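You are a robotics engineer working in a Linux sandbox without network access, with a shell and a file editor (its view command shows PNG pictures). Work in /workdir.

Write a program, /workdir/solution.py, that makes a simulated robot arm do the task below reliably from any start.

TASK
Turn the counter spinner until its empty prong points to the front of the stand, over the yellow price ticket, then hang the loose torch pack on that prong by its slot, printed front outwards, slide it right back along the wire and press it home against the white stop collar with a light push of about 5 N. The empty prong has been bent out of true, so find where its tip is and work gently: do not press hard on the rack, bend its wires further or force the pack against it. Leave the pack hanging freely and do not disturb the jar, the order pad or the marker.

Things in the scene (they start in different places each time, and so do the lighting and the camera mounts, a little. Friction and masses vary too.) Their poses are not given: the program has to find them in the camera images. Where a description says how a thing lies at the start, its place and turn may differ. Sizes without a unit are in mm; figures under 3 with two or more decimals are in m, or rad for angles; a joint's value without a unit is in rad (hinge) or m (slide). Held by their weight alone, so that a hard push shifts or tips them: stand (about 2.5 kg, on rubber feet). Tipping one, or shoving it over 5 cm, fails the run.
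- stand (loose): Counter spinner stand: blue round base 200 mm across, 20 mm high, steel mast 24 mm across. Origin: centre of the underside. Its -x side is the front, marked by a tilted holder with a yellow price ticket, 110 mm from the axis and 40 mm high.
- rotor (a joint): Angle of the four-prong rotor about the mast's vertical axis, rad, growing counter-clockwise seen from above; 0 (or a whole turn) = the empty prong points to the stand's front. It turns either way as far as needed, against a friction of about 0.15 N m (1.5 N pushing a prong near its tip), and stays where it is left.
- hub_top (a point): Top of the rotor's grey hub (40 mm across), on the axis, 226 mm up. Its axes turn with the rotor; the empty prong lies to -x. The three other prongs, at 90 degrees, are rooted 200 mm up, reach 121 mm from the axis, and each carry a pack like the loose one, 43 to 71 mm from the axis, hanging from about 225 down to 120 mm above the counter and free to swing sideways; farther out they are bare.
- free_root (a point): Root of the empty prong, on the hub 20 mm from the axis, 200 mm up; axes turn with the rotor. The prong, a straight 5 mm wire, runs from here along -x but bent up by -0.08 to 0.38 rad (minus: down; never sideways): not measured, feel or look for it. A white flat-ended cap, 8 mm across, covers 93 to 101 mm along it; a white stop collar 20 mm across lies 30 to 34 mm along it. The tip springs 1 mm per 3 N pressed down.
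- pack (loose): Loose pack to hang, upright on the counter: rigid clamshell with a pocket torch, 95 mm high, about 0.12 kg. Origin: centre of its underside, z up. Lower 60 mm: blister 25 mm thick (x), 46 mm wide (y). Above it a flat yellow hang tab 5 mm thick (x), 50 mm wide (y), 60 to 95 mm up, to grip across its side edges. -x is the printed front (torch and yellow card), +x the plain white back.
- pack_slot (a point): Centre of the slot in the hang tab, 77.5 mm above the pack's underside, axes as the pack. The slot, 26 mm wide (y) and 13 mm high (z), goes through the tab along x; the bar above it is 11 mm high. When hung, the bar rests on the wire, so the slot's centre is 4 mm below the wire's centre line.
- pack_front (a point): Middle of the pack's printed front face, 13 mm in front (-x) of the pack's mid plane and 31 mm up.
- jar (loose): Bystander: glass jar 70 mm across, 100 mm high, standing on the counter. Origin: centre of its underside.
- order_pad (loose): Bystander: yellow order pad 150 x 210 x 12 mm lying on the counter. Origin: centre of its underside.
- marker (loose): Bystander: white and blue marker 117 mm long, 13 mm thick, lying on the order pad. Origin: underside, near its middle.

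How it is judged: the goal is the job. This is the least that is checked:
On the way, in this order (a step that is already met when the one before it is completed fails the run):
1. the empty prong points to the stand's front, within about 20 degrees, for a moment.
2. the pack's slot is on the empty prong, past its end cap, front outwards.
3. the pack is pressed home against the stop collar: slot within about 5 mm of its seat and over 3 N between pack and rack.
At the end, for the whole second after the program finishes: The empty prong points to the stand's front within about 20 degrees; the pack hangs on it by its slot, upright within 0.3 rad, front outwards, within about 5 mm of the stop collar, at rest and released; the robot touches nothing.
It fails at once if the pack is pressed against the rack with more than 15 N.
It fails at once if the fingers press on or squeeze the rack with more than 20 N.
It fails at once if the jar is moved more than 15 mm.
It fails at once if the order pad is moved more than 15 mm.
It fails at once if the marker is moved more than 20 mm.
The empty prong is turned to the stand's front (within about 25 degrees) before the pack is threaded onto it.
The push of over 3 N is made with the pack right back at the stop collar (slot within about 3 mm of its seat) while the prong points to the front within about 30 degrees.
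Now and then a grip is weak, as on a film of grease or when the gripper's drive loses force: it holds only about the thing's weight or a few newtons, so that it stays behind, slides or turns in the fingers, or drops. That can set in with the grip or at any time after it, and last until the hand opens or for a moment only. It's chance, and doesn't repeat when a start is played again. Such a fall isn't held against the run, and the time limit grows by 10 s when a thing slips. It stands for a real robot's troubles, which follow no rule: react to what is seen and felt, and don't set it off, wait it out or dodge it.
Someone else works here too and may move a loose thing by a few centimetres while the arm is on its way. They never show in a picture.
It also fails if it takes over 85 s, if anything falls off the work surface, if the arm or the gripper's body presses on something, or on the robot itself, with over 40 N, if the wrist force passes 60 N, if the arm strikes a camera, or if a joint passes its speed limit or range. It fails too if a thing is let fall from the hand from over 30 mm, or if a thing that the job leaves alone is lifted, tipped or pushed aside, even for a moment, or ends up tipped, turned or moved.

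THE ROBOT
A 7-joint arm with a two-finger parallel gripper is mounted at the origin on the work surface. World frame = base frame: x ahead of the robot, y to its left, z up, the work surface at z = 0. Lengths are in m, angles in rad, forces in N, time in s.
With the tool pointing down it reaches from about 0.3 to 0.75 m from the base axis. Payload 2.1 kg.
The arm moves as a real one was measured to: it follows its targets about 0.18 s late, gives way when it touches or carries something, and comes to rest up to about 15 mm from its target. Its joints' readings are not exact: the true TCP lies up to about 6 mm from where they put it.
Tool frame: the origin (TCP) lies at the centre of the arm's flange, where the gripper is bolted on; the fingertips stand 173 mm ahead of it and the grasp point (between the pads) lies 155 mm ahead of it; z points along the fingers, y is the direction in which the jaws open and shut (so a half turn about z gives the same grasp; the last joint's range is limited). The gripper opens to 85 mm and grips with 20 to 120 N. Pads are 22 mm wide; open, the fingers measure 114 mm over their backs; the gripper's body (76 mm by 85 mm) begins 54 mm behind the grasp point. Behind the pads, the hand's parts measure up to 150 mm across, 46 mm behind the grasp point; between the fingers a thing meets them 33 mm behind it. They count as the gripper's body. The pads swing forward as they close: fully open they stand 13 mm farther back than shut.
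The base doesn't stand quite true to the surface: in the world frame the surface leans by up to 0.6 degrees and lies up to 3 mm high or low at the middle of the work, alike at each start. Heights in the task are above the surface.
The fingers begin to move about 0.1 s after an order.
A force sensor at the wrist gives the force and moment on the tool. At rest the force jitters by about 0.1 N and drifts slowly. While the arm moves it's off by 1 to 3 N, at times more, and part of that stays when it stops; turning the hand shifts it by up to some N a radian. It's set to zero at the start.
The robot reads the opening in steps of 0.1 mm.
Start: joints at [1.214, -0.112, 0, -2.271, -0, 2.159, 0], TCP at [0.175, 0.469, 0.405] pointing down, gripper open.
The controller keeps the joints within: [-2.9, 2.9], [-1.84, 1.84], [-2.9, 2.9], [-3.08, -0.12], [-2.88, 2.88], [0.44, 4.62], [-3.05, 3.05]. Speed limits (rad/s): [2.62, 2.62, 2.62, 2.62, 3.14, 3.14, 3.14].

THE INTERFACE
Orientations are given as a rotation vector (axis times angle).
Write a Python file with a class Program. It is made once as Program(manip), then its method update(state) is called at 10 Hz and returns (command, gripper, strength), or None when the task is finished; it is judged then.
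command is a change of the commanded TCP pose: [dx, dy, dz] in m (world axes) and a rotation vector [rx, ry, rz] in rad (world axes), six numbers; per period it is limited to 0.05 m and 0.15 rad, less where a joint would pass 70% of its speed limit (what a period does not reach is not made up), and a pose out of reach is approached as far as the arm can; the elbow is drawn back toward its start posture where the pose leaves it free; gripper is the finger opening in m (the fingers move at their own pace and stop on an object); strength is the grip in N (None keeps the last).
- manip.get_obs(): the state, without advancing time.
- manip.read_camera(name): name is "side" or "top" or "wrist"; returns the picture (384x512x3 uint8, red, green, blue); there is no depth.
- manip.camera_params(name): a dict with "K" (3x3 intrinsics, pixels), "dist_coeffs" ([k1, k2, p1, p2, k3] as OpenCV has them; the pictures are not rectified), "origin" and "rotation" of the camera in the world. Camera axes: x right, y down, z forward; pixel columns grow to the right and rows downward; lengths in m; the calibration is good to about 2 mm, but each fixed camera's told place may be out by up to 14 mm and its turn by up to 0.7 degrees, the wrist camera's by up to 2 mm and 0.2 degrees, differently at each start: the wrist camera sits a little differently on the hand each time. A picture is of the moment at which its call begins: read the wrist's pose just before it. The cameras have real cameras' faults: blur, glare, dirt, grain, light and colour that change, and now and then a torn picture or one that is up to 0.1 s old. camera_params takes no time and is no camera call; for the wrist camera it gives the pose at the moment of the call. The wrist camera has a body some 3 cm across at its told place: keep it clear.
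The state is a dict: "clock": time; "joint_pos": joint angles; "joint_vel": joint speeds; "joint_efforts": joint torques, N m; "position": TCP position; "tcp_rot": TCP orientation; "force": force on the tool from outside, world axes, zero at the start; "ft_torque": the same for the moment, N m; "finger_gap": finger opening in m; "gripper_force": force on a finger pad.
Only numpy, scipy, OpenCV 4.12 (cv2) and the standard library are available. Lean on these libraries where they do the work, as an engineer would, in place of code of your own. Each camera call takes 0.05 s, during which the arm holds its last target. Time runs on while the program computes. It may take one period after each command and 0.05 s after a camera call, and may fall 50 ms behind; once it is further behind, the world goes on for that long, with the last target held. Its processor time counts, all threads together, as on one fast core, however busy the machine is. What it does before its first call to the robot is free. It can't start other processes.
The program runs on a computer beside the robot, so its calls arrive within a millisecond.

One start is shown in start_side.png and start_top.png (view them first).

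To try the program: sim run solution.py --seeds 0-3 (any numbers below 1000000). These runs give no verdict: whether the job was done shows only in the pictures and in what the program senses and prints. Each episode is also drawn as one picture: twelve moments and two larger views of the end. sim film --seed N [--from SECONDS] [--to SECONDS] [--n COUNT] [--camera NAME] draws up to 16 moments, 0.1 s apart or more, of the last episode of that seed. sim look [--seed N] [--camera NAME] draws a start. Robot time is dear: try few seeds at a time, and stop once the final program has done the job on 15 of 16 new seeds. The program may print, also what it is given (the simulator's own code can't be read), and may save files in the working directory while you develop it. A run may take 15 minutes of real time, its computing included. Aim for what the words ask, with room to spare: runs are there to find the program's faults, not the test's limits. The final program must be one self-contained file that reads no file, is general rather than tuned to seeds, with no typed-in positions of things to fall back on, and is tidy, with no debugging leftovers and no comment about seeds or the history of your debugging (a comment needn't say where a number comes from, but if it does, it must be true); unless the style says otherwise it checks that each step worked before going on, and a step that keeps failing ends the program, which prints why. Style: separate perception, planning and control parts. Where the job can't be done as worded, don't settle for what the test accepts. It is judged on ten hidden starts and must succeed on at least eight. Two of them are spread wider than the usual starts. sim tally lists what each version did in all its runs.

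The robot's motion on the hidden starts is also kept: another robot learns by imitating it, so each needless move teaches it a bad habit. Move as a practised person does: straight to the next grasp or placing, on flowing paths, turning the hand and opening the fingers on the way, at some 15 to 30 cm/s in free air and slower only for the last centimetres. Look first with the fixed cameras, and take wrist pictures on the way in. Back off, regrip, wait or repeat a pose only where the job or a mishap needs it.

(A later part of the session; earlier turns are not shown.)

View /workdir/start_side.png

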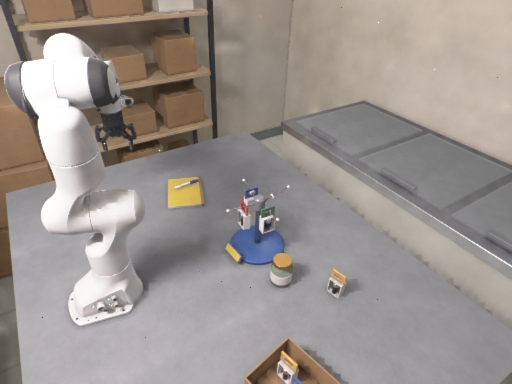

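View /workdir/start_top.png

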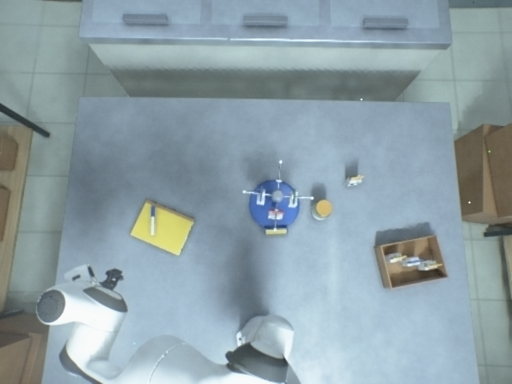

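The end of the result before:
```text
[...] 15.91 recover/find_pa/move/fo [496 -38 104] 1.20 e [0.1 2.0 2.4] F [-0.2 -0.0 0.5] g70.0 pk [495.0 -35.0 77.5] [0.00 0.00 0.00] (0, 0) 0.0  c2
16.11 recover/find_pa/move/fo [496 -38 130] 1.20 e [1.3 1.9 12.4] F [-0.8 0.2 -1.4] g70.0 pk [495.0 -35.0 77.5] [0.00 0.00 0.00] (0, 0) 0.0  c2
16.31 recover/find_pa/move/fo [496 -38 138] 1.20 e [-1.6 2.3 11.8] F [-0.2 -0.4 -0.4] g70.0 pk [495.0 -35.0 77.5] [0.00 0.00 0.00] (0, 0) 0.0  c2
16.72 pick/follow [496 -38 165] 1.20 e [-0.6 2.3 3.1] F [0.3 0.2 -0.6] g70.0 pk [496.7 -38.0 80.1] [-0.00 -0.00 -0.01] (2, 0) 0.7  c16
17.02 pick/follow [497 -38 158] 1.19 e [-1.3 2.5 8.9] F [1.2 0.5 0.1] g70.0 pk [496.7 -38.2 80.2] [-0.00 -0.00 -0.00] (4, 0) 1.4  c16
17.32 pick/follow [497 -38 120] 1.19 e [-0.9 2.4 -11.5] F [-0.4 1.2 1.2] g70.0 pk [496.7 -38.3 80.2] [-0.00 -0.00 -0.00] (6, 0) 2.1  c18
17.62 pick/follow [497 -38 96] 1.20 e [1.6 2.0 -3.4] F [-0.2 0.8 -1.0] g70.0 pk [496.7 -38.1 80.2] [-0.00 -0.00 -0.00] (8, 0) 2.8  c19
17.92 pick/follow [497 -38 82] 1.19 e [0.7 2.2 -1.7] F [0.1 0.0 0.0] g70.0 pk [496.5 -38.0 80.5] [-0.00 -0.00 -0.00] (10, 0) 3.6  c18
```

```bash
cd /workdir && export OMP_NUM_THREADS=1; python3 pic.py 105 1.33 18.1 18.3 18.6 19.1 20.3 28.7; python3 show.py 105 18 19.4 1 | cut -c1-230; sim film --seed 105 --from 18 --to 21 --n 8 --camera side
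```

View /workdir/pics/a.png

```text
18.14 press_h [519 169 199] -0.02 e [1.4 -0.1 -1.5] F [-0.8 0.2 -0.8] g49.7 tip [482.5 171.9 204.5] [-0.025 0.003] (41, 0) pk [-2.4 -1.9 151.5] [0.01 -0.03 -0.00] (7, 0) 1011.9 slot[-80.1 -0.2 3.4] c24
18.29 press_h [519 169 201] -0.02 e [2.4 1.1 -3.3] F [-6.2 -2.9 3.6] g49.7 tip [482.5 172.1 204.3] [-0.023 0.004] (42, 0) pk [-2.4 -1.9 151.5] [0.01 -0.02 -0.00] (8, 0) 1012.4 slot[-73.8 -1.5 1.1] c28
18.44 press_h [519 168 202] -0.02 e [4.9 1.3 -5.0] F [-4.4 -2.6 3.4] g48.9 tip [482.5 172.1 204.3] [-0.023 0.004] (42, 1) pk [-2.4 -1.9 151.5] [0.01 -0.02 -0.00] (8, 1) 1012.4 slot[-71.9 -1.9 0.9] c35
18.59 give_wa [509 166 208] -0.03 e [0.0 0.0 0.0] F [-6.4 -2.3 3.8] g48.9 tip [485.9 201.3 202.4] [-0.005 -0.011] (2, 0) pk [-2.4 -2.0 154.9] [0.01 -0.03 -0.00] (2, 0) 1012.9 slot[-74.9 -31.5 -1.0] c36
18.69 give_wa [506 165 210] -0.03 e [0.1 0.0 0.1] F [-4.9 -1.6 3.9] g48.9 tip [485.9 201.3 202.4] [-0.005 -0.011] (2, 0) pk [-2.4 -2.0 154.9] [0.01 -0.03 -0.00] (2, 0) 1012.9 slot[-75.0 -31.5 -1.1] c2
18.84 recover/line_up/follow [503 165 210] -0.03 e [-4.7 -1.6 1.8] F [4.1 1.0 -4.7] g48.9 tip [486.0 201.3 202.4] [-0.006 -0.010] (3, 0) pk [-2.3 -2.0 155.0] [0.01 -0.03 -0.00] (3, 0) 1013.3 slot[-75.4 -31.8 0.3] c23
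18.99 recover/line_up/follow [491 165 210] -0.03 e [-8.7 -2.6 4.0] F [4.6 0.4 -4.7] g48.9 tip [486.1 201.3 202.5] [-0.006 -0.009] (4, 0) pk [-2.3 -2.0 155.0] [0.01 -0.03 -0.00] (4, 0) 1013.8 slot[-75.5 -31.8 0.2] c23
19.14 recover/line_up/follow [479 165 210] -0.03 e [-15.0 -2.8 4.0] F [8.8 -0.8 -5.7] g48.9 tip [486.2 201.4 202.5] [-0.007 -0.009] (5, 0) pk [-2.3 -2.0 155.1] [0.01 -0.03 -0.00] (5, 0) 1014.3 slot[-75.9 -31.5 -0.0] c21
19.29 give_wa [515 168 203] -0.04 e [0.0 0.0 0.0] F [10.4 -0.2 -5.0] g48.9 tip [485.9 201.5 202.3] [-0.007 -0.010] (6, 0) pk [-2.3 -2.0 155.1] [0.01 -0.03 -0.00] (6, 0) 1014.7 slot[-79.4 -31.4 0.0] c20
19.39 give_wa [517 167 200] -0.04 e [6.3 -0.0 -0.1] F [4.9 -1.1 -5.6] g48.9 tip [485.9 201.5 202.3] [-0.007 -0.010] (6, 0) pk [-2.3 -2.0 155.1] [0.01 -0.03 -0.00] (6, 0) 1014.7 slot[-85.6 -31.4 0.3] c2
picture: /workdir/pics/part_1_105.png
```

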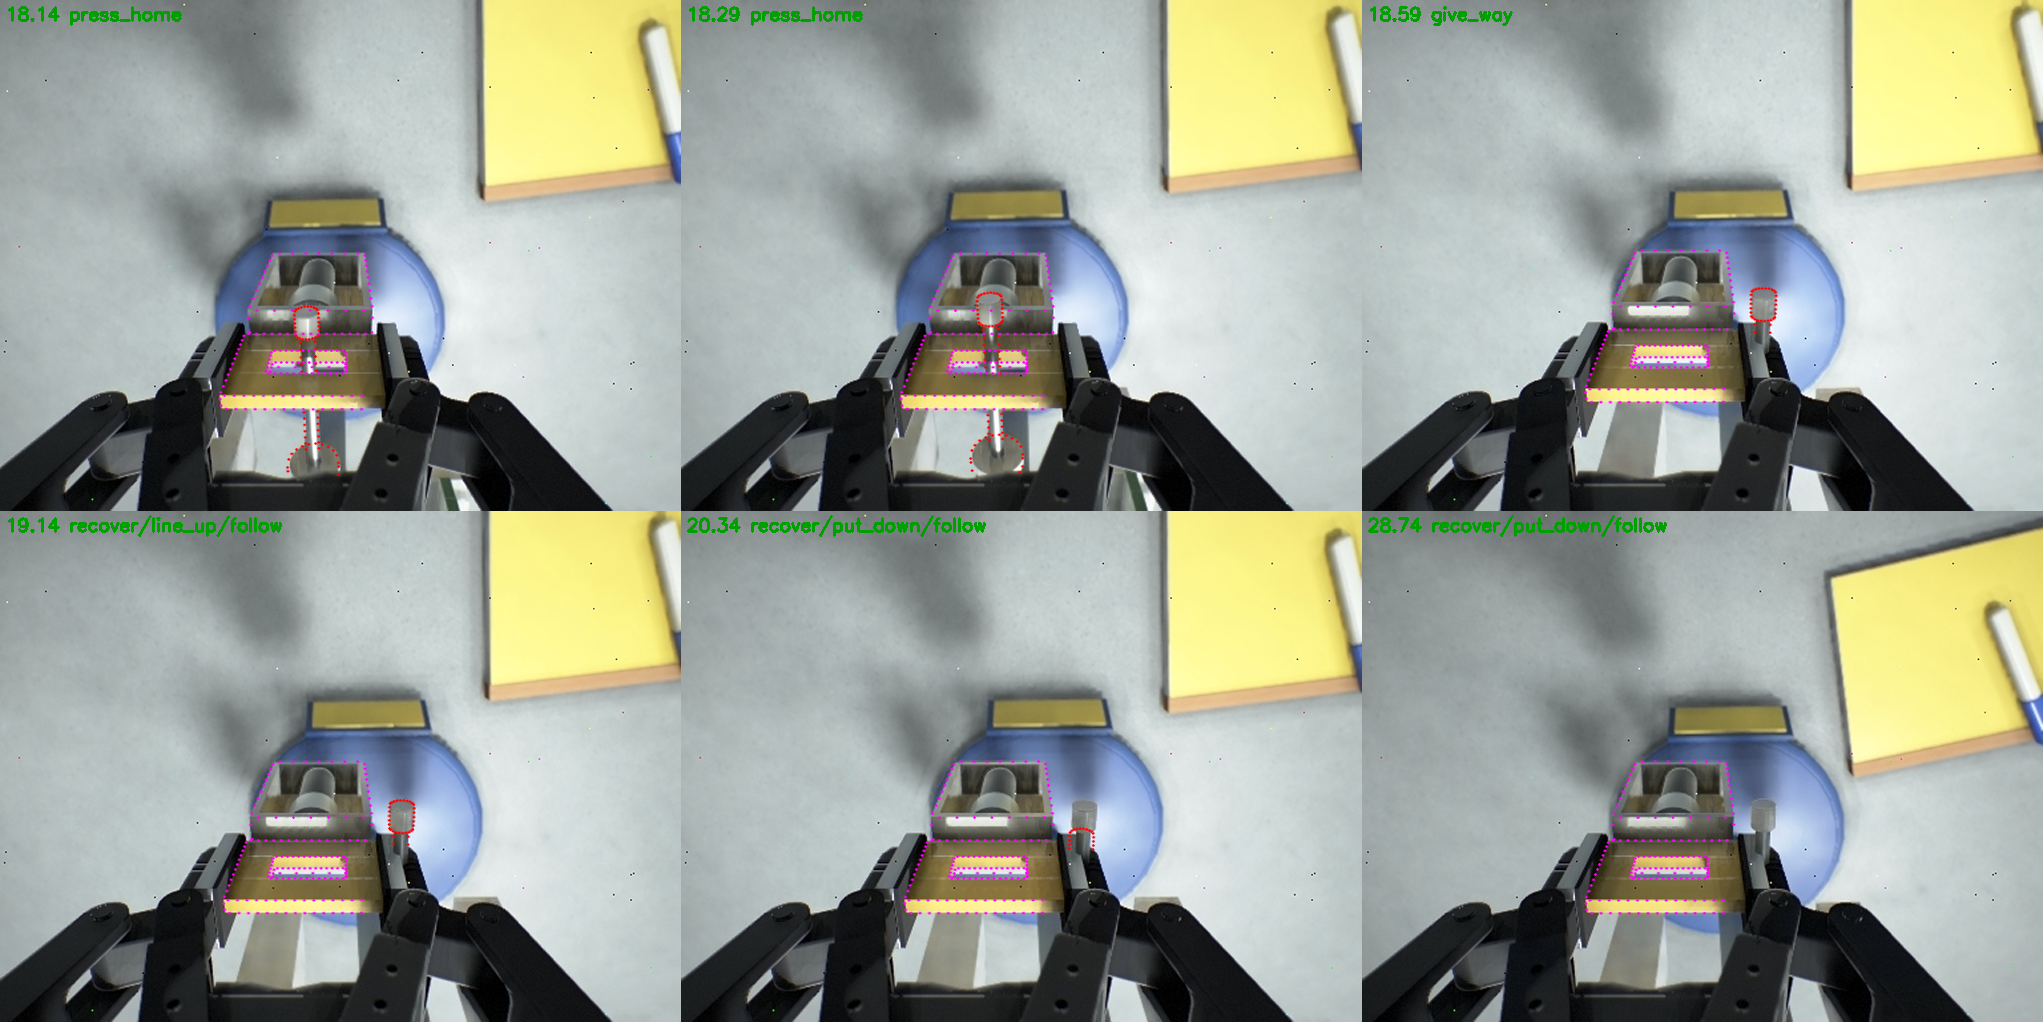

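```bash
cd /workdir && cat > e5.py <<'E'
from ed import *
P='p6_prog.py'
between(P,"            back = max(0.005","            return\n        if self.threaded","""            yield from self.draw_back()
            yield from self.line_up(lambda: [])
""")
sub(P,"    def find_rack_again(self):",'''    def draw_back(self):
        """Draw the held pack back along the wire's line, gently, until it is clear of the cap."""
        scene, arm = self.scene, self.arm
        inwards, deadline = scene.rack.prong.R[:, 0], arm.clock + 5
        while self.slot_on_prong()[0] < STANDOFF:
            self.observe(scene.watch_held_pack, scene.watch_rack)
            if arm.force @ inwards > 4.5 or arm.clock > deadline:
                raise Failure("the prong is caught in the hand, and pulling would drag the stand")
            arm.steer(arm.pose - np.r_[inwards, 0, 0, 0], 0.025)
            yield

    def find_rack_again(self):''')
E
python3 e5.py; cat p[0-6]_*.py > solution.py; cat ends.py; sim run solution.py --seeds 200-203
```

```text
exec(open('dbg.py').read())
import re,os
T=[]
for s in sys.argv[1:]:
    f=max(glob.glob(f'pics/film_*_{s}.png'),key=os.path.getmtime);im=cv2.imread(f)[675:];im=cv2.resize(im,None,fx=.8,fy=.8,interpolation=cv2.INTER_AREA)[:,:480]
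    cv2.putText(im,s,(400,30),0,1,(0,0,255),2);T.append(im)
sheet(T,4,'pics/b.png')
seed 200: ran (21.62 s, 0.07 s of it while the program computed)
  peaks (forces smoothed over 0.04 s; joint_speed as a share of its limit): {'wrist_N': 5.57, 'joint_speed': 0.31}
  printed:
    Pressed home with 5.1 N, -1.7 mm from the seat.
    Done: the pack hangs at the collar.
seed 201: ran (19.98 s, 0.08 s of it while the program computed)
  peaks (forces smoothed over 0.04 s; joint_speed as a share of its limit): {'wrist_N': 5.74, 'joint_speed': 0.49}
  printed:
    Pressed home with 5.0 N, -1.3 mm from the seat.
    Done: the pack hangs at the collar.
seed 202: ran (21.47 s, 0.12 s of it while the program computed)
  peaks (forces smoothed over 0.04 s; joint_speed as a share of its limit): {'wrist_N': 5.15, 'joint_speed': 0.22}
  printed:
    Pressed home with 5.1 N, -1.0 mm from the seat.
    Done: the pack hangs at the collar.
seed 203: ran (20.52 s, 0.07 s of it while the program computed)
  peaks (forces smoothed over 0.04 s; joint_speed as a share of its limit): {'wrist_N': 6.54, 'joint_speed': 0.33}
  printed:
    Pressed home with 4.7 N, -1.2 mm from the seat.
    Done: the pack hangs at the collar.
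seed 200 drawn, picture: /workdir/pics/film_50_200.png
seed 201 drawn, picture: /workdir/pics/film_50_201.png
seed 202 drawn, picture: /workdir/pics/film_50_202.png
seed 203 drawn, picture: /workdir/pics/film_50_203.png
4 run
```

```bash
cd /workdir && export OMP_NUM_THREADS=1 OPENBLAS_NUM_THREADS=1; cat > wide.py <<'E'
exec(open('dbg.py').read())
R=[]
for f in glob.glob('data/run*.pkl'):
    log,pics=pickle.load(open(f,'rb'));l=[l for l in log if 'pick' in l['phase']]
    if not l: continue
    l=[x for x in l if x['st']['clock']<l[0]['st']['clock']+5][-1];P=Pack(l['pack'],l['att']).frame
    if l['facing']<0: P=P@HALF_TURN
    R.append(np.r_[l['rack'][:2],wrap(l['front']),P.p[:2],wrap(bearing(P.R[:,0]))])
R=np.array(R);print(R.min(0),R.max(0));print(np.sort(R[:,5]))
lo,hi=R.min(0),R.max(0);m=(lo+hi)/2;rng=np.random.default_rng(0);bad=0;n=0
for k in range(300):
    x=m+(hi-lo)*.75*rng.uniform(-1,1,6);x[5]=rng.uniform(-np.pi,np.pi)
    if np.hypot(*x[3:5])>.72 or np.hypot(*x[3:5])<.33 or np.linalg.norm(x[:2]-x[3:5])<.2: continue
    n+=1;amt=rng.uniform(.6,np.pi)*rng.choice([-1,1]);b=rng.uniform(-.08,.38)
    st=np.r_[x[:2],.2,0,0,x[2]-amt,b,BENDS[1:],0,0];a,lv=turning_route(Rack(st),amt,x[2],np.sign(amt));st[5]=x[2];rack=Rack(st)
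    pack=place_pack(UPRIGHT,x[3:]);yaw=picking_yaw(pack,rack,None,lv[-1][0][3]);pr=picking_route(lv[-1][0],pack,rack,yaw)
    held=tool_frame(pr[-1][0]).inv()@pack;hy=hanging_yaw(rack,held.R[0,0]>0,yaw)[0];cr=carrying_route(pr[-1][0],rack,held,hy)
    seat=carrying_pose(on_wire(rack,SEAT,.004,pressing_lean(rack)),held,hy)
    def ok(p):
        q=p.copy();q[3]=bearing(p) if abs(p[4])+abs(p[5])<.01 else q[3]
        if q[3]!=bearing(p) and abs(wrap(q[3]-bearing(p)))>1.6: q=hand_pose(tool_frame(q)@HALF_TURN,0.)
        return reachable(q) and abs(wrist_excess(tool_frame(p).p,p[3]))<.07
    o=[nm+str(i) for nm,r in (('turn',a+lv),('pick',pr),('carry',cr+[(seat,0)])) for i,(p,_) in enumerate(r) if not ok(p)]
    skew=abs(wrap(2*(seat[3]-rack.yaw))/2)
    if o or skew>.1: bad+=1;print(fmt(x,1,2),'amt %.1f b %.2f skew %.2f'%(amt,b,skew),*o[:6])
print(bad,n)
E
python3 wide.py | tail -60
```

```text
[ 0.453 -0.014 -0.209  0.369 -0.341 -2.964] [ 0.688  0.241  0.245  0.698 -0.114  3.029]
[-2.964 -2.696 -2.692 -2.552 -2.266 -2.177 -0.756 -0.73  -0.598 -0.358  0.481  0.643  0.858  0.912  1.848  2.18   2.235  2.431  2.476  2.922  2.948  3.029]
[0.41 0.08 -0.19 0.33 -0.20 1.08] amt 1.1 b 0.09 skew 0.00 carry3
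[0.68 0.28 -0.14 0.55 -0.25 -2.89] amt 2.5 b 0.20 skew 0.00 turn0
[0.66 0.09 0.08 0.35 -0.15 -1.94] amt -2.8 b 0.14 skew 0.12
[0.74 0.02 0.24 0.37 -0.20 1.36] amt -3.1 b 0.18 skew 0.00 turn0 turn1
[0.70 0.26 -0.29 0.38 -0.18 0.67] amt -1.1 b 0.15 skew 0.00 turn11 turn12 turn13
[0.66 0.11 0.16 0.44 -0.10 -3.10] amt 2.4 b 0.22 skew 0.18
[0.71 0.25 0.04 0.47 -0.16 1.15] amt 2.7 b 0.16 skew 0.00 turn0 turn1
[0.39 0.11 0.09 0.33 -0.32 2.14] amt -1.6 b 0.05 skew 0.00 carry4
[0.42 0.15 -0.22 0.31 -0.12 2.30] amt 2.5 b 0.01 skew 0.00 carry3
[0.74 0.19 0.29 0.29 -0.19 2.34] amt -3.0 b -0.06 skew 0.00 turn0 turn1 turn2
[0.59 0.04 -0.00 0.47 -0.32 -2.81] amt -1.2 b -0.04 skew 0.11
[0.74 -0.05 0.19 0.40 -0.10 -1.92] amt 3.1 b -0.02 skew 0.00 turn0
[0.53 0.15 0.35 0.63 -0.33 2.46] amt 2.0 b 0.13 skew 0.10
[0.41 0.12 -0.15 0.60 -0.30 -2.25] amt -1.6 b 0.18 skew 0.00 carry3
[0.71 0.19 -0.26 0.53 -0.07 -2.25] amt 2.5 b 0.28 skew 0.00 turn0
[0.43 0.05 -0.20 0.65 -0.18 -3.04] amt 3.1 b -0.07 skew 0.00 carry4
[0.74 0.14 -0.02 0.64 -0.09 -2.92] amt 3.1 b 0.17 skew 0.00 turn0 turn1 turn2
[0.71 0.28 -0.06 0.57 -0.08 2.99] amt -1.8 b -0.00 skew 0.00 turn11 turn12 turn13
[0.72 0.22 0.12 0.37 -0.25 -0.62] amt 2.9 b 0.17 skew 0.00 turn0 turn1
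[0.42 0.05 -0.02 0.52 -0.21 -0.68] amt -0.7 b -0.07 skew 0.01 carry1 carry3 carry4 carry5
20 222
```

```bash
cd /workdir && export OMP_NUM_THREADS=1 OPENBLAS_NUM_THREADS=1; cat > e6.py <<'E'
from ed import *
F='p4_plan.py'
sub(F,"def turning_route(",'''def within_reach(pose):
    """A downward pose, leaned back towards the base if it would stretch the arm straight."""
    stretch = np.hypot(np.hypot(*pose[:2]) - 0.088, pose[2] + GRASP_DEPTH + 0.107 - 0.333)
    lean = np.clip((stretch - 0.695) / 0.24, 0.0, 0.3)
    R = turn(lean * heading(bearing(pose) - np.pi / 2)) @ tool_frame(pose).R
    return hand_pose(Frame(R, pose[:3] - GRASP_DEPTH * R[:, 2]), pose[3])


def turning_route(''')
sub(F,"        return downward(rack.centre + PUSH_RADIUS * heading(angle), yaw, height)","        return within_reach(downward(rack.centre + PUSH_RADIUS * heading(angle), yaw, height))")
E
python3 e6.py; sed -i 's/q\[3\]=bearing(p) if abs(p\[4\])+abs(p\[5\])<.01 else q\[3\]/q=hand_pose(tool_frame(p)@Frame(turn((p[3]-bearing(p))*EZ),np.zeros(3)),bearing(p))/' wide.py; python3 wide.py | grep -c turn; python3 - <<'E'
exec(open('dbg.py').read())
import os
for f in sorted(glob.glob('data/run*.pkl')):
    log,_=pickle.load(open(f,'rb'));T=[l for l in log if 'turn' in l['phase']]
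    s=max(np.hypot(np.hypot(*l['pose'][:2])-.088,l['pose'][2]+.152+.107-.333) for l in T)
    if s>.66: print(f,fmt(T[-1]['rack'][:2]),'%.3f'%s,'maxerr',max(np.linalg.norm(l['err'][:3]) for l in T))
st=np.r_[.74,.14,.2,0,0,-3.1,.38,BENDS[1:],0,0]
for sg in (1,-1):
  r=turning_route(Rack(st),3.1*sg,0,sg)[0]
  print([fmt(p[4:],1,2) for p,_ in r[:4]],[fmt([clearance([p],0,Rack(st),None)]) for p,_ in r[:2]])
E
```

```text
0
data/run104.pkl [671.8 194.6] 0.673 maxerr 0.02288624324728074
['[-0.22 -0.21]', '[-0.18 -0.17]', '[-0.12 -0.08]', '[-0.01 -0.00]'] ['[65.7]', '[19.2]']
['[-0.13 -0.18]', '[-0.08 -0.11]', '[-0.00 -0.01]', '[0.00 0.00]'] ['[64.4]', '[13.6]']
```

```bash
cd /workdir && cat p[0-6]_*.py > solution.py; md5sum solution.py; awk 'length>100' solution.py; sim run solution.py --seeds 204-207 | grep -v -e printed: -e drawn; python3 ends.py 200 201 202 203 204 205 206 207
```

View /workdir/pics/b.png

```text
290ebc4fc5e388cf79d7b167d213f522  solution.py
seed 204: ran (20.01 s, 0.11 s of it while the program computed)
  peaks (forces smoothed over 0.04 s; joint_speed as a share of its limit): {'wrist_N': 5.63, 'joint_speed': 0.27}
    Pressed home with 4.9 N, -0.7 mm from the seat.
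    Done: the pack hangs at the collar.
seed 205: ran (22.03 s, 0.08 s of it while the program computed)
  peaks (forces smoothed over 0.04 s; joint_speed as a share of its limit): {'wrist_N': 6.41, 'joint_speed': 0.44}; upsets: ['stand was moved 21 mm at 3.6 s']
    Pressed home with 5.2 N, -0.9 mm from the seat.
    Done: the pack hangs at the collar.
seed 206: ran (26.49 s, 0.09 s of it while the program computed)
  peaks (forces smoothed over 0.04 s; joint_speed as a share of its limit): {'wrist_N': 8.92, 'joint_speed': 0.42}; upsets: ['stand was moved 22 mm at 9.7 s']
    Pressed home with 4.8 N, -0.0 mm from the seat.
    Done: the pack hangs at the collar.
seed 207: ran (22.22 s, 0.12 s of it while the program computed)
  peaks (forces smoothed over 0.04 s; joint_speed as a share of its limit): {'wrist_N': 5.18, 'joint_speed': 0.33}; upsets: ['stand was moved 16 mm at 2.0 s']
    At 2.1 s: the stand has moved.
    Pressed home with 5.1 N, -1.5 mm from the seat.
    Done: the pack hangs at the collar.
4 run
```

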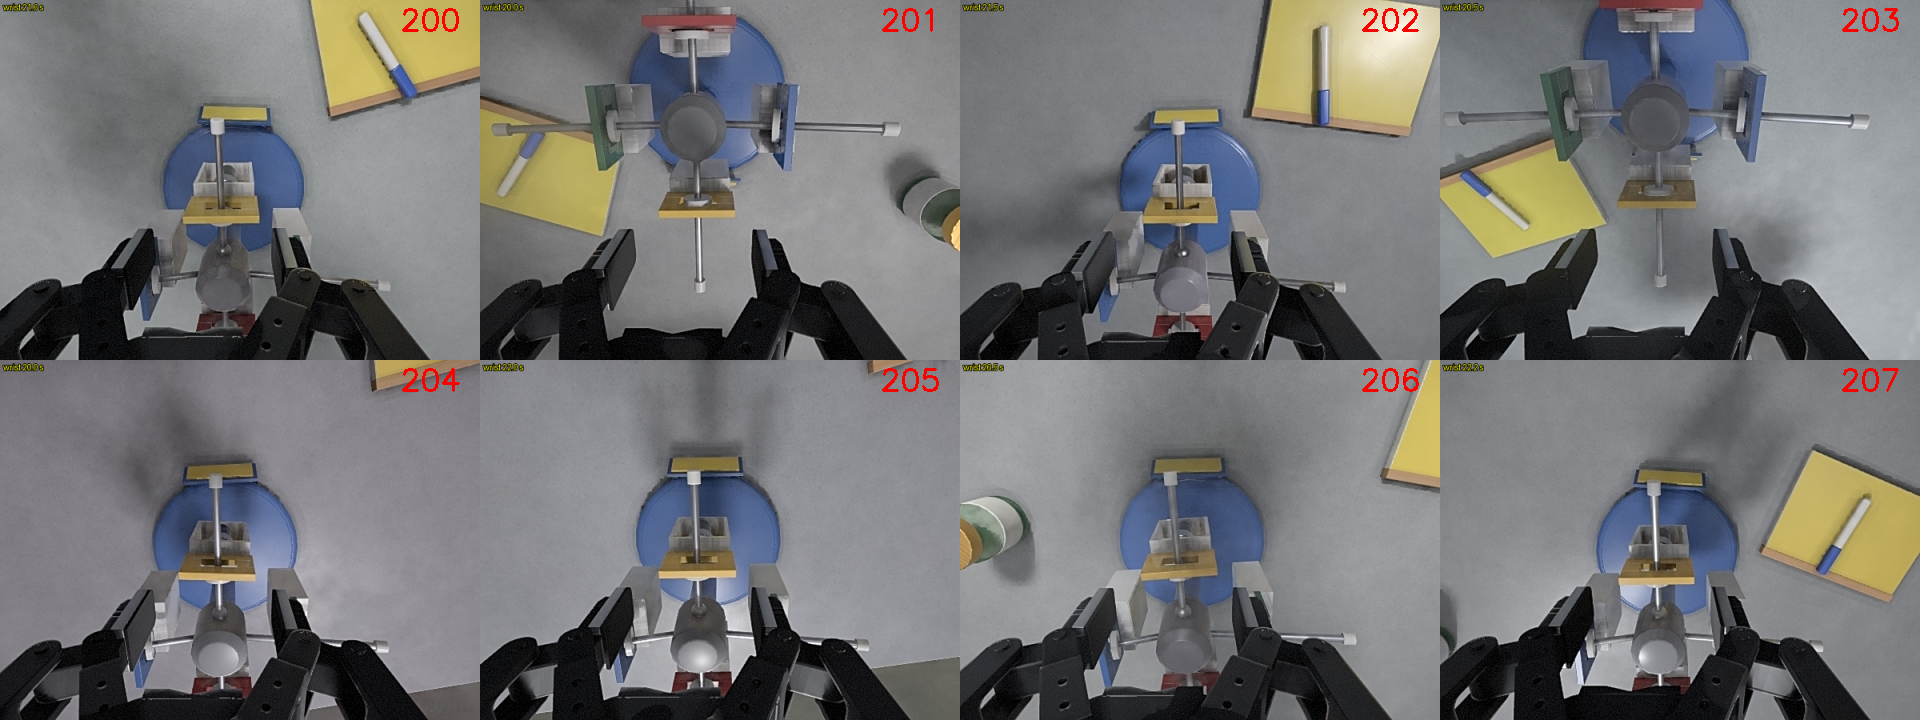

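```bash
cd /workdir && sim film --seed 206 --from 2.5 --to 13 --n 16 --camera wrist; sim run solution.py --seeds 208-211 | grep -v -e printed: -e drawn; cp $(ls -t pics/part_*_206.png | head -1) pics/a.png
```

View /workdir/pics/a.png

```text
picture: /workdir/pics/part_2_206.png
seed 208: ran (24.56 s, 0.36 s of it while the program computed)
  peaks (forces smoothed over 0.04 s; joint_speed as a share of its limit): {'wrist_N': 8.55, 'joint_speed': 0.37}
    At 9.6 s: the pack has left the fingers.
    Pressed home with 5.5 N, -2.3 mm from the seat.
    Done: the pack hangs at the collar.
seed 209: ran (20.07 s, 0.12 s of it while the program computed)
  peaks (forces smoothed over 0.04 s; joint_speed as a share of its limit): {'wrist_N': 5.53, 'joint_speed': 0.47}
    Pressed home with 5.1 N, -1.9 mm from the seat.
    Done: the pack hangs at the collar.
seed 210: ran (22.73 s, 0.08 s of it while the program computed)
  peaks (forces smoothed over 0.04 s; joint_speed as a share of its limit): {'wrist_N': 5.25, 'joint_speed': 0.4}; upsets: ['stand was moved 23 mm at 3.0 s']
    Pressed home with 4.8 N, -0.6 mm from the seat.
    Done: the pack hangs at the collar.
seed 211: ran (20.82 s, 0.07 s of it while the program computed)
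  peaks (forces smoothed over 0.04 s; joint_speed as a share of its limit): {'wrist_N': 5.32, 'joint_speed': 0.33}
    Pressed home with 5.2 N, -0.6 mm from the seat.
    Done: the pack hangs at the collar.
4 run
```

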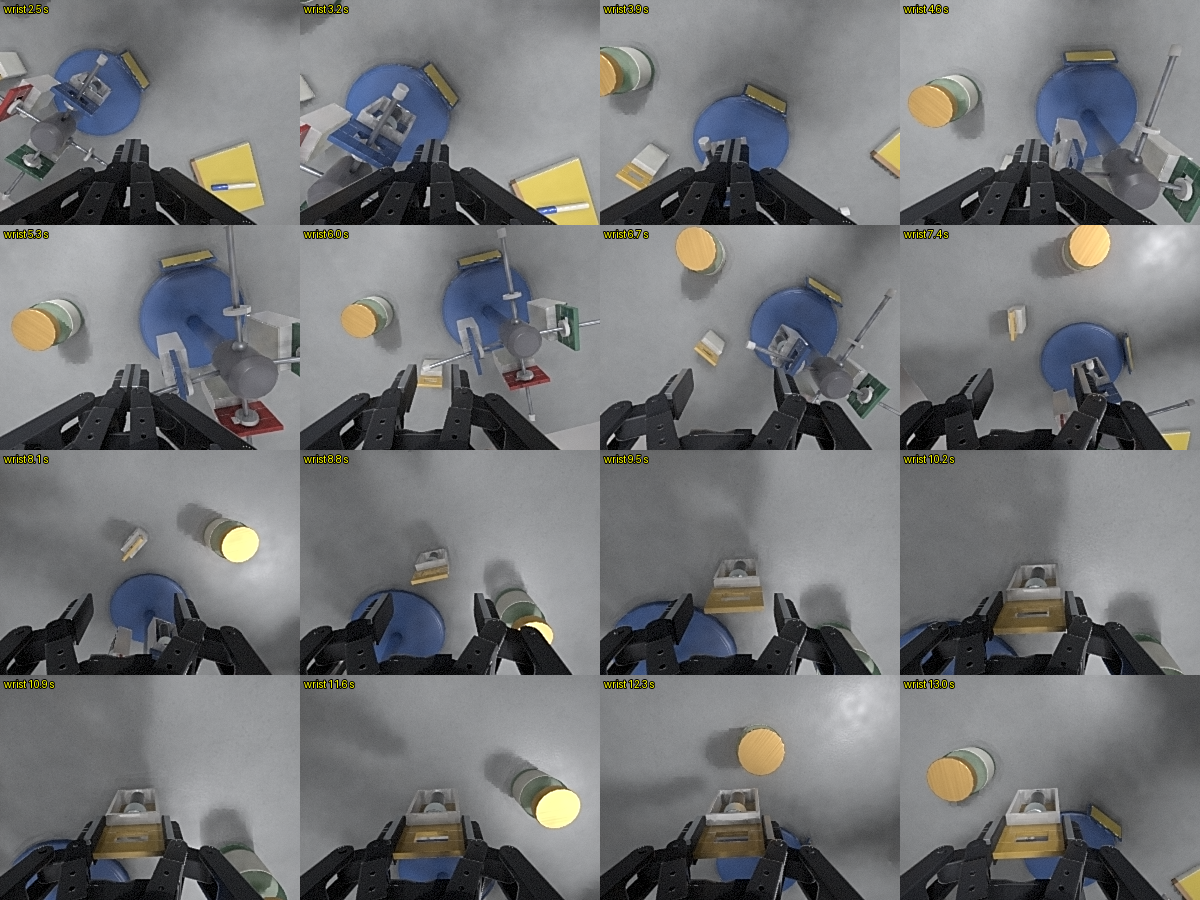

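```bash
cd /workdir && sim film --seed 208 --from 8.4 --to 14.5 --n 16 --camera wrist; cp $(ls -t pics/part_*_208.png | head -1) pics/a.png; sim run solution.py --seeds 212-215 | grep -v -e printed: -e drawn; python3 ends.py 208 209 210 211 212 213 214 215
```

View /workdir/pics/a.png

View /workdir/pics/b.png

```text
picture: /workdir/pics/part_3_208.png
seed 212: ran (20.6 s, 0.1 s of it while the program computed)
  peaks (forces smoothed over 0.04 s; joint_speed as a share of its limit): {'wrist_N': 5.37, 'joint_speed': 0.26}
    Pressed home with 4.8 N, +0.0 mm from the seat.
    Done: the pack hangs at the collar.
seed 213: ran (22.74 s, 0.09 s of it while the program computed)
  peaks (forces smoothed over 0.04 s; joint_speed as a share of its limit): {'wrist_N': 5.74, 'joint_speed': 0.32}
    Pressed home with 5.1 N, -2.2 mm from the seat.
    Done: the pack hangs at the collar.
seed 214: ran (23.78 s, 0.08 s of it while the program computed)
  peaks (forces smoothed over 0.04 s; joint_speed as a share of its limit): {'wrist_N': 5.35, 'joint_speed': 0.39}; upsets: ['stand was moved 24 mm at 3.4 s']
    At 3.5 s: the stand has moved.
    Pressed home with 5.5 N, -2.4 mm from the seat.
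    Done: the pack hangs at the collar.
seed 215: ran (25.31 s, 0.11 s of it while the program computed)
  peaks (forces smoothed over 0.04 s; joint_speed as a share of its limit): {'wrist_N': 5.45, 'joint_speed': 0.42}; upsets: ['stand was moved 25 mm at 2.5 s']
    At 2.7 s: the stand has moved.
    Pressed home with 5.0 N, +0.3 mm from the seat.
    Done: the pack hangs at the collar.
4 run
```

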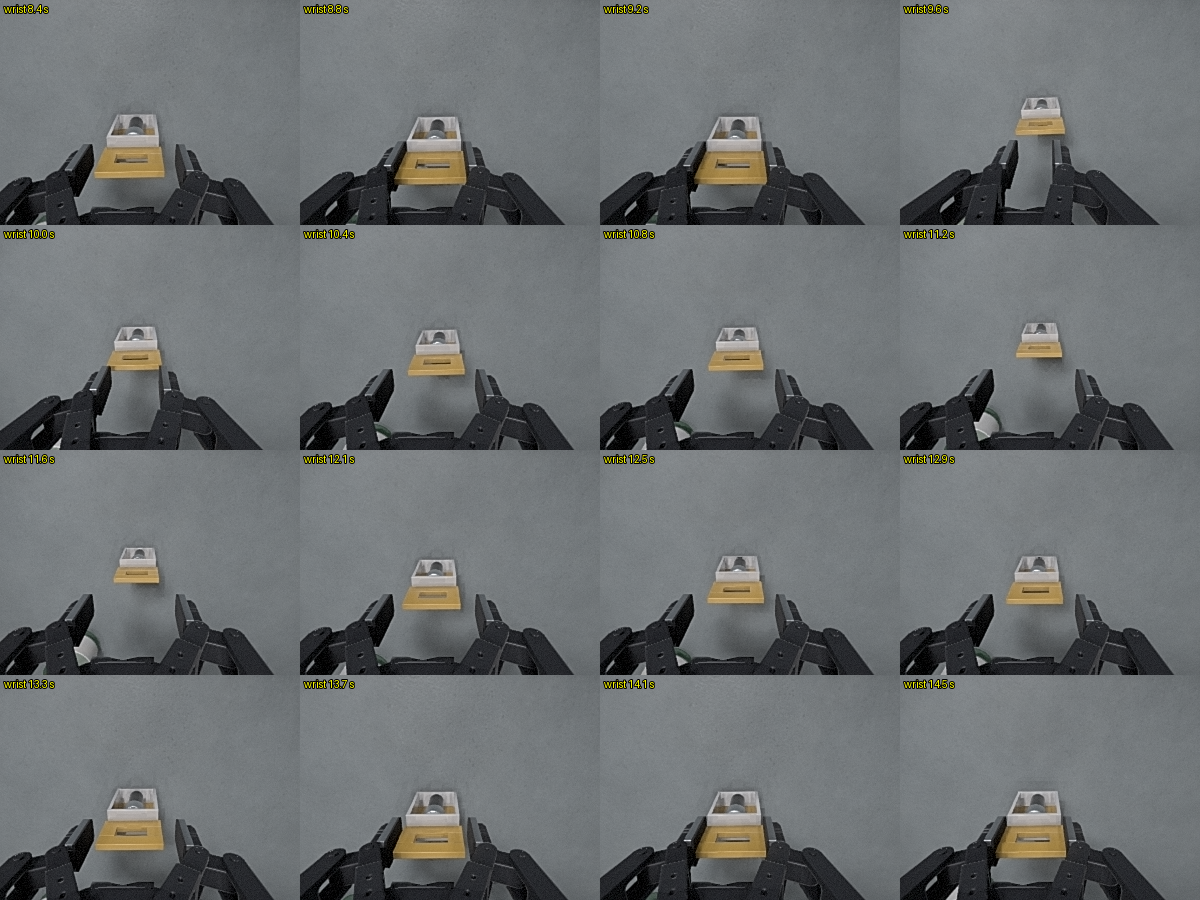

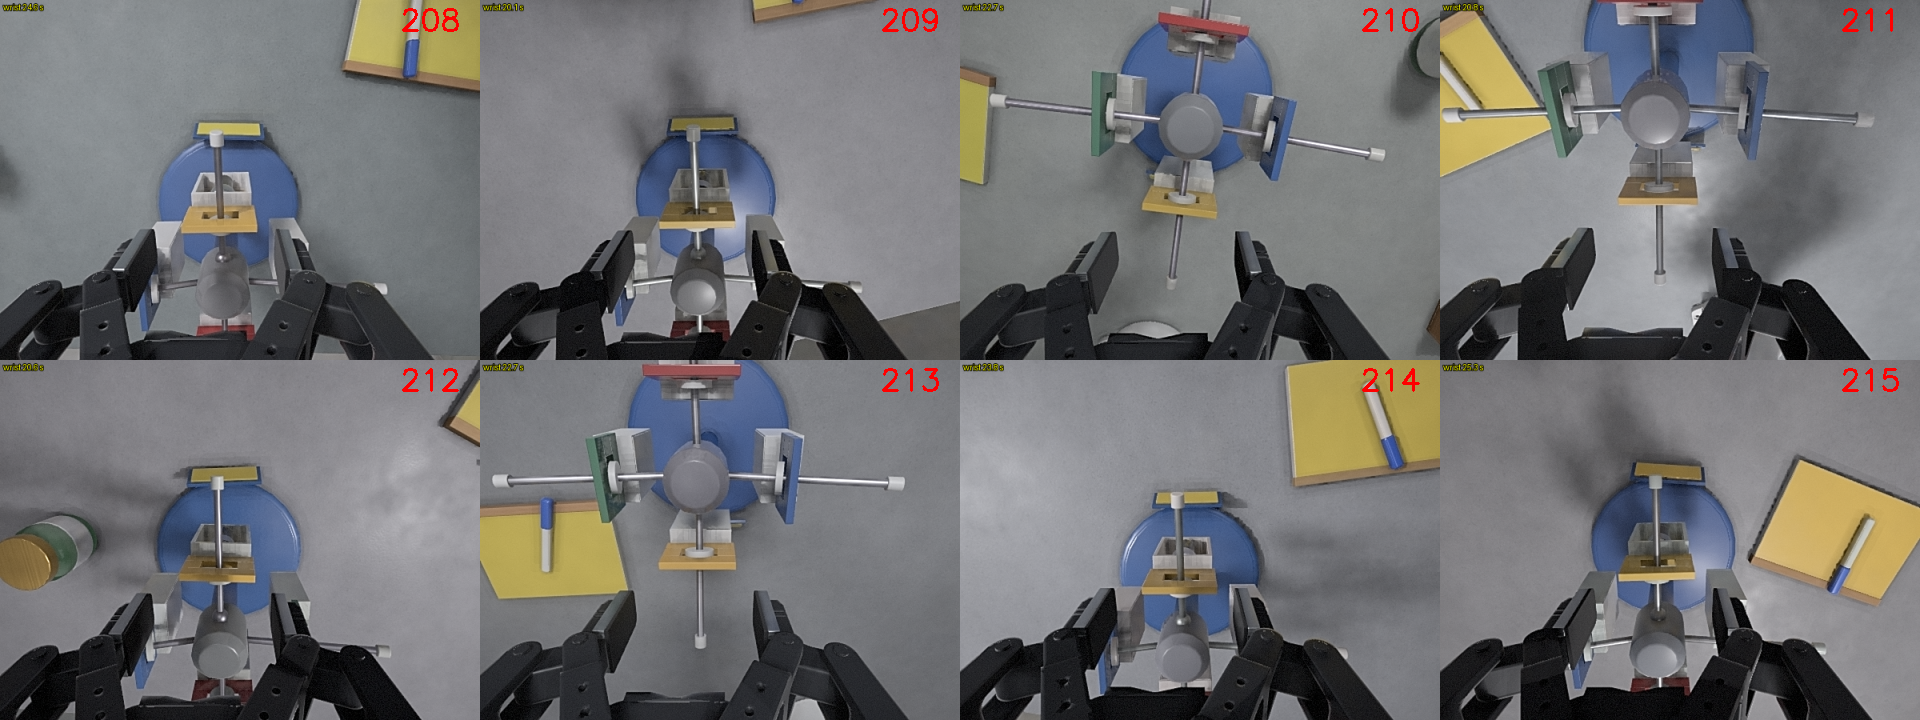

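```bash
cd /workdir && sim run solution.py --seeds 216-219 | grep -v -e printed: -e drawn; python3 ends.py 216 217 218 219; md5sum solution.py; sim tally; grep -n -i -e 'seed' -e 'open(' -e 'debug' -e '^import' -e '^from' solution.py; grep -n '#' solution.py | grep -v '====' 
```

View /workdir/pics/b.png

```text
seed 216: ran (22.77 s, 0.12 s of it while the program computed)
  peaks (forces smoothed over 0.04 s; joint_speed as a share of its limit): {'wrist_N': 5.56, 'joint_speed': 0.49}; upsets: ['stand was moved 17 mm at 2.7 s']
    At 2.8 s: the stand has moved.
    Pressed home with 4.9 N, -2.1 mm from the seat.
    Done: the pack hangs at the collar.
seed 217: ran (22.13 s, 0.08 s of it while the program computed)
  peaks (forces smoothed over 0.04 s; joint_speed as a share of its limit): {'wrist_N': 5.13, 'joint_speed': 0.32}
    Pressed home with 5.3 N, -0.6 mm from the seat.
    Done: the pack hangs at the collar.
seed 218: ran (23.12 s, 0.07 s of it while the program computed)
  peaks (forces smoothed over 0.04 s; joint_speed as a share of its limit): {'wrist_N': 5.8, 'joint_speed': 0.2}; upsets: ['stand was moved 30 mm at 2.6 s']
    At 2.8 s: the stand has moved.
    Pressed home with 4.8 N, -0.6 mm from the seat.
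    Done: the pack hangs at the collar.
seed 219: ran (23.73 s, 0.08 s of it while the program computed)
  peaks (forces smoothed over 0.04 s; joint_speed as a share of its limit): {'wrist_N': 5.08, 'joint_speed': 0.47}; upsets: ['stand was moved 19 mm at 3.3 s']
    At 3.5 s: the stand has moved.
    Pressed home with 4.9 N, -1.1 mm from the seat.
    Done: the pack hangs at the collar.
4 run
290ebc4fc5e388cf79d7b167d213f522  solution.py
versions 1-6: 29 runs
version 7, dev.py: 4 runs, on seeds 10-13; peak wrist force 19 N, highest fall 0 mm, largest shift of a thing to be left alone 0 mm
version 8, dev.py: 2 runs, on seeds 12-13; peak wrist force 6 N, highest fall 0 mm, largest shift of a thing to be left alone 0 mm
version 9, dev.py: 1 runs, on seeds 4; peak wrist force 5 N, highest fall 0 mm, largest shift of a thing to be left alone 0 mm
version 10, dev.py: 1 runs, on seeds 6; peak wrist force 6 N, highest fall 0 mm, largest shift of a thing to be left alone 0 mm
version 11, dev.py: 1 runs, on seeds 8; peak wrist force 16 N, highest fall 121 mm, largest shift of a thing to be left alone 0 mm
version 12, dev.py: 1 runs, on seeds 8; peak wrist force 5 N, highest fall 95 mm, largest shift of a thing to be left alone 0 mm
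version 13, dev.py: 1 runs, on seeds 15; peak wrist force 10 N, highest fall 73 mm, largest shift of a thing to be left alone 0 mm
version 14, dev.py: 4 runs, on seeds 100-103; peak wrist force 6 N, highest fall 0 mm, largest shift of a thing to be left alone 0 mm
version 15, dev.py: 1 runs, on seeds 104; peak wrist force 6 N, highest fall 0 mm, largest shift of a thing to be left alone 0 mm
version 16, dev.py: 1 runs, on seeds 105; peak wrist force 16 N, highest fall 0 mm, largest shift of a thing to be left alone 0 mm
version 17, solution.py: 4 runs, on seeds 200-203; peak wrist force 6 N, highest fall 0 mm, largest shift of a thing to be left alone 0 mm
version 18, solution.py as it stands: 16 runs, on seeds 204-219; peak wrist force 9 N, highest fall 0 mm, largest shift of a thing to be left alone 0 mm
9:from collections import namedtuple
11:import cv2
12:import numpy as np
13:from scipy.spatial.transform import Rotation
18:# Dimensions (m, rad) and small geometry helpers
25:PRONG_LENGTH = 0.101            # lengths along a prong count from its root
28:SEAT = 0.0365                   # where the slot's centre is when the pack is home
31:BENDS = (0.15, 0.235, 0.093, 0.138)  # mid-range for the empty prong; the loaded ones as measured
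32:HANG_DROP = 0.004               # slot centre below the wire's centre line when hung
34:SLOT_HEIGHT = 0.0775            # the pack's frame used here has its origin in the slot
42:GRASP_DEPTH = 0.152             # flange to the pads' centre with the jaws on the tab
100:         (0, 0, 1), (0.088, 0.107, 1))      # modified DH: a, d, twist in quarter turns
120:# Perception: pictures
211:# Perception: rough search by colour
213:# A stencil is a list of (cue, weight, points in the thing's frame).
314:# How a pack may rest on the counter: its frame for yaw 0, with the slot over the origin.
377:# Perception: exact poses from edges
379:# A model turns a state vector into an outline: the points of its visible edges, their
380:# tangents, and the derivatives of the points with respect to the state.
440:        # A prong's frame lies at its root, with the wire along -x.
577:# Perception: what is known about the scene
666:CERTAIN = 1000.0                # more evidence than any number of pictures will outweigh
679:        self.facing = 0.0           # the evidence so far that the model's -x face is the front
681:    # ---- estimates
727:    # ---- fixed cameras
770:    # ---- wrist camera
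936:# Planning
938:# A hand pose is (x, y, z, yaw, pitch, roll): the point between the pads, and the hand's turn
939:# from pointing straight down. A route is a list of (hand pose, speed on the way to it).
942:OPEN, AJAR = 0.070, 0.064       # finger openings for picking up and for letting go
944:OVER_RACK = 0.285               # the hand's height when it crosses the rack
945:CAMERA_OFFSET = 0.084           # the wrist camera stands this far along the tool's -x
947:PUSH_GIVE = 0.008               # how far the arm stays behind as it pushes the rotor
948:STANDOFF = PRONG_LENGTH + 0.014  # where on the wire's line the threading starts
1214:# Control
1375:# The job
1378:GRIP = 50.0                     # N
1379:PRESS = 5.0                     # N
1380:PACK_WEIGHT = 1.2               # N
1381:BUMP = 8.0                      # N; more than this in free motion is a collision
1383:THREADED = CAP_START - 0.004    # the slot is past the cap once it is this near the root
1384:TIME_LIMIT = 83.0               # s
1459:    # ---- moving and watching
1478:            # A picture lengthens the period, which slows a long turn of the hand.
1565:    # ---- the steps
1783:        # Ease off with the wire in the middle of the slot, or the pack swings when let go.
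1841:    # ---- mishaps
```

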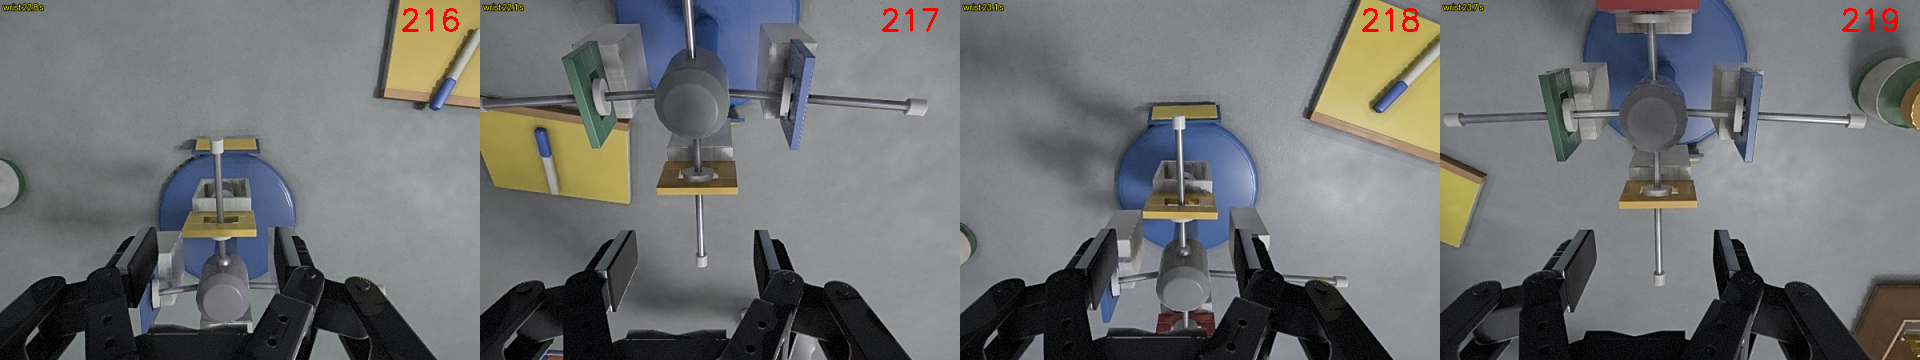

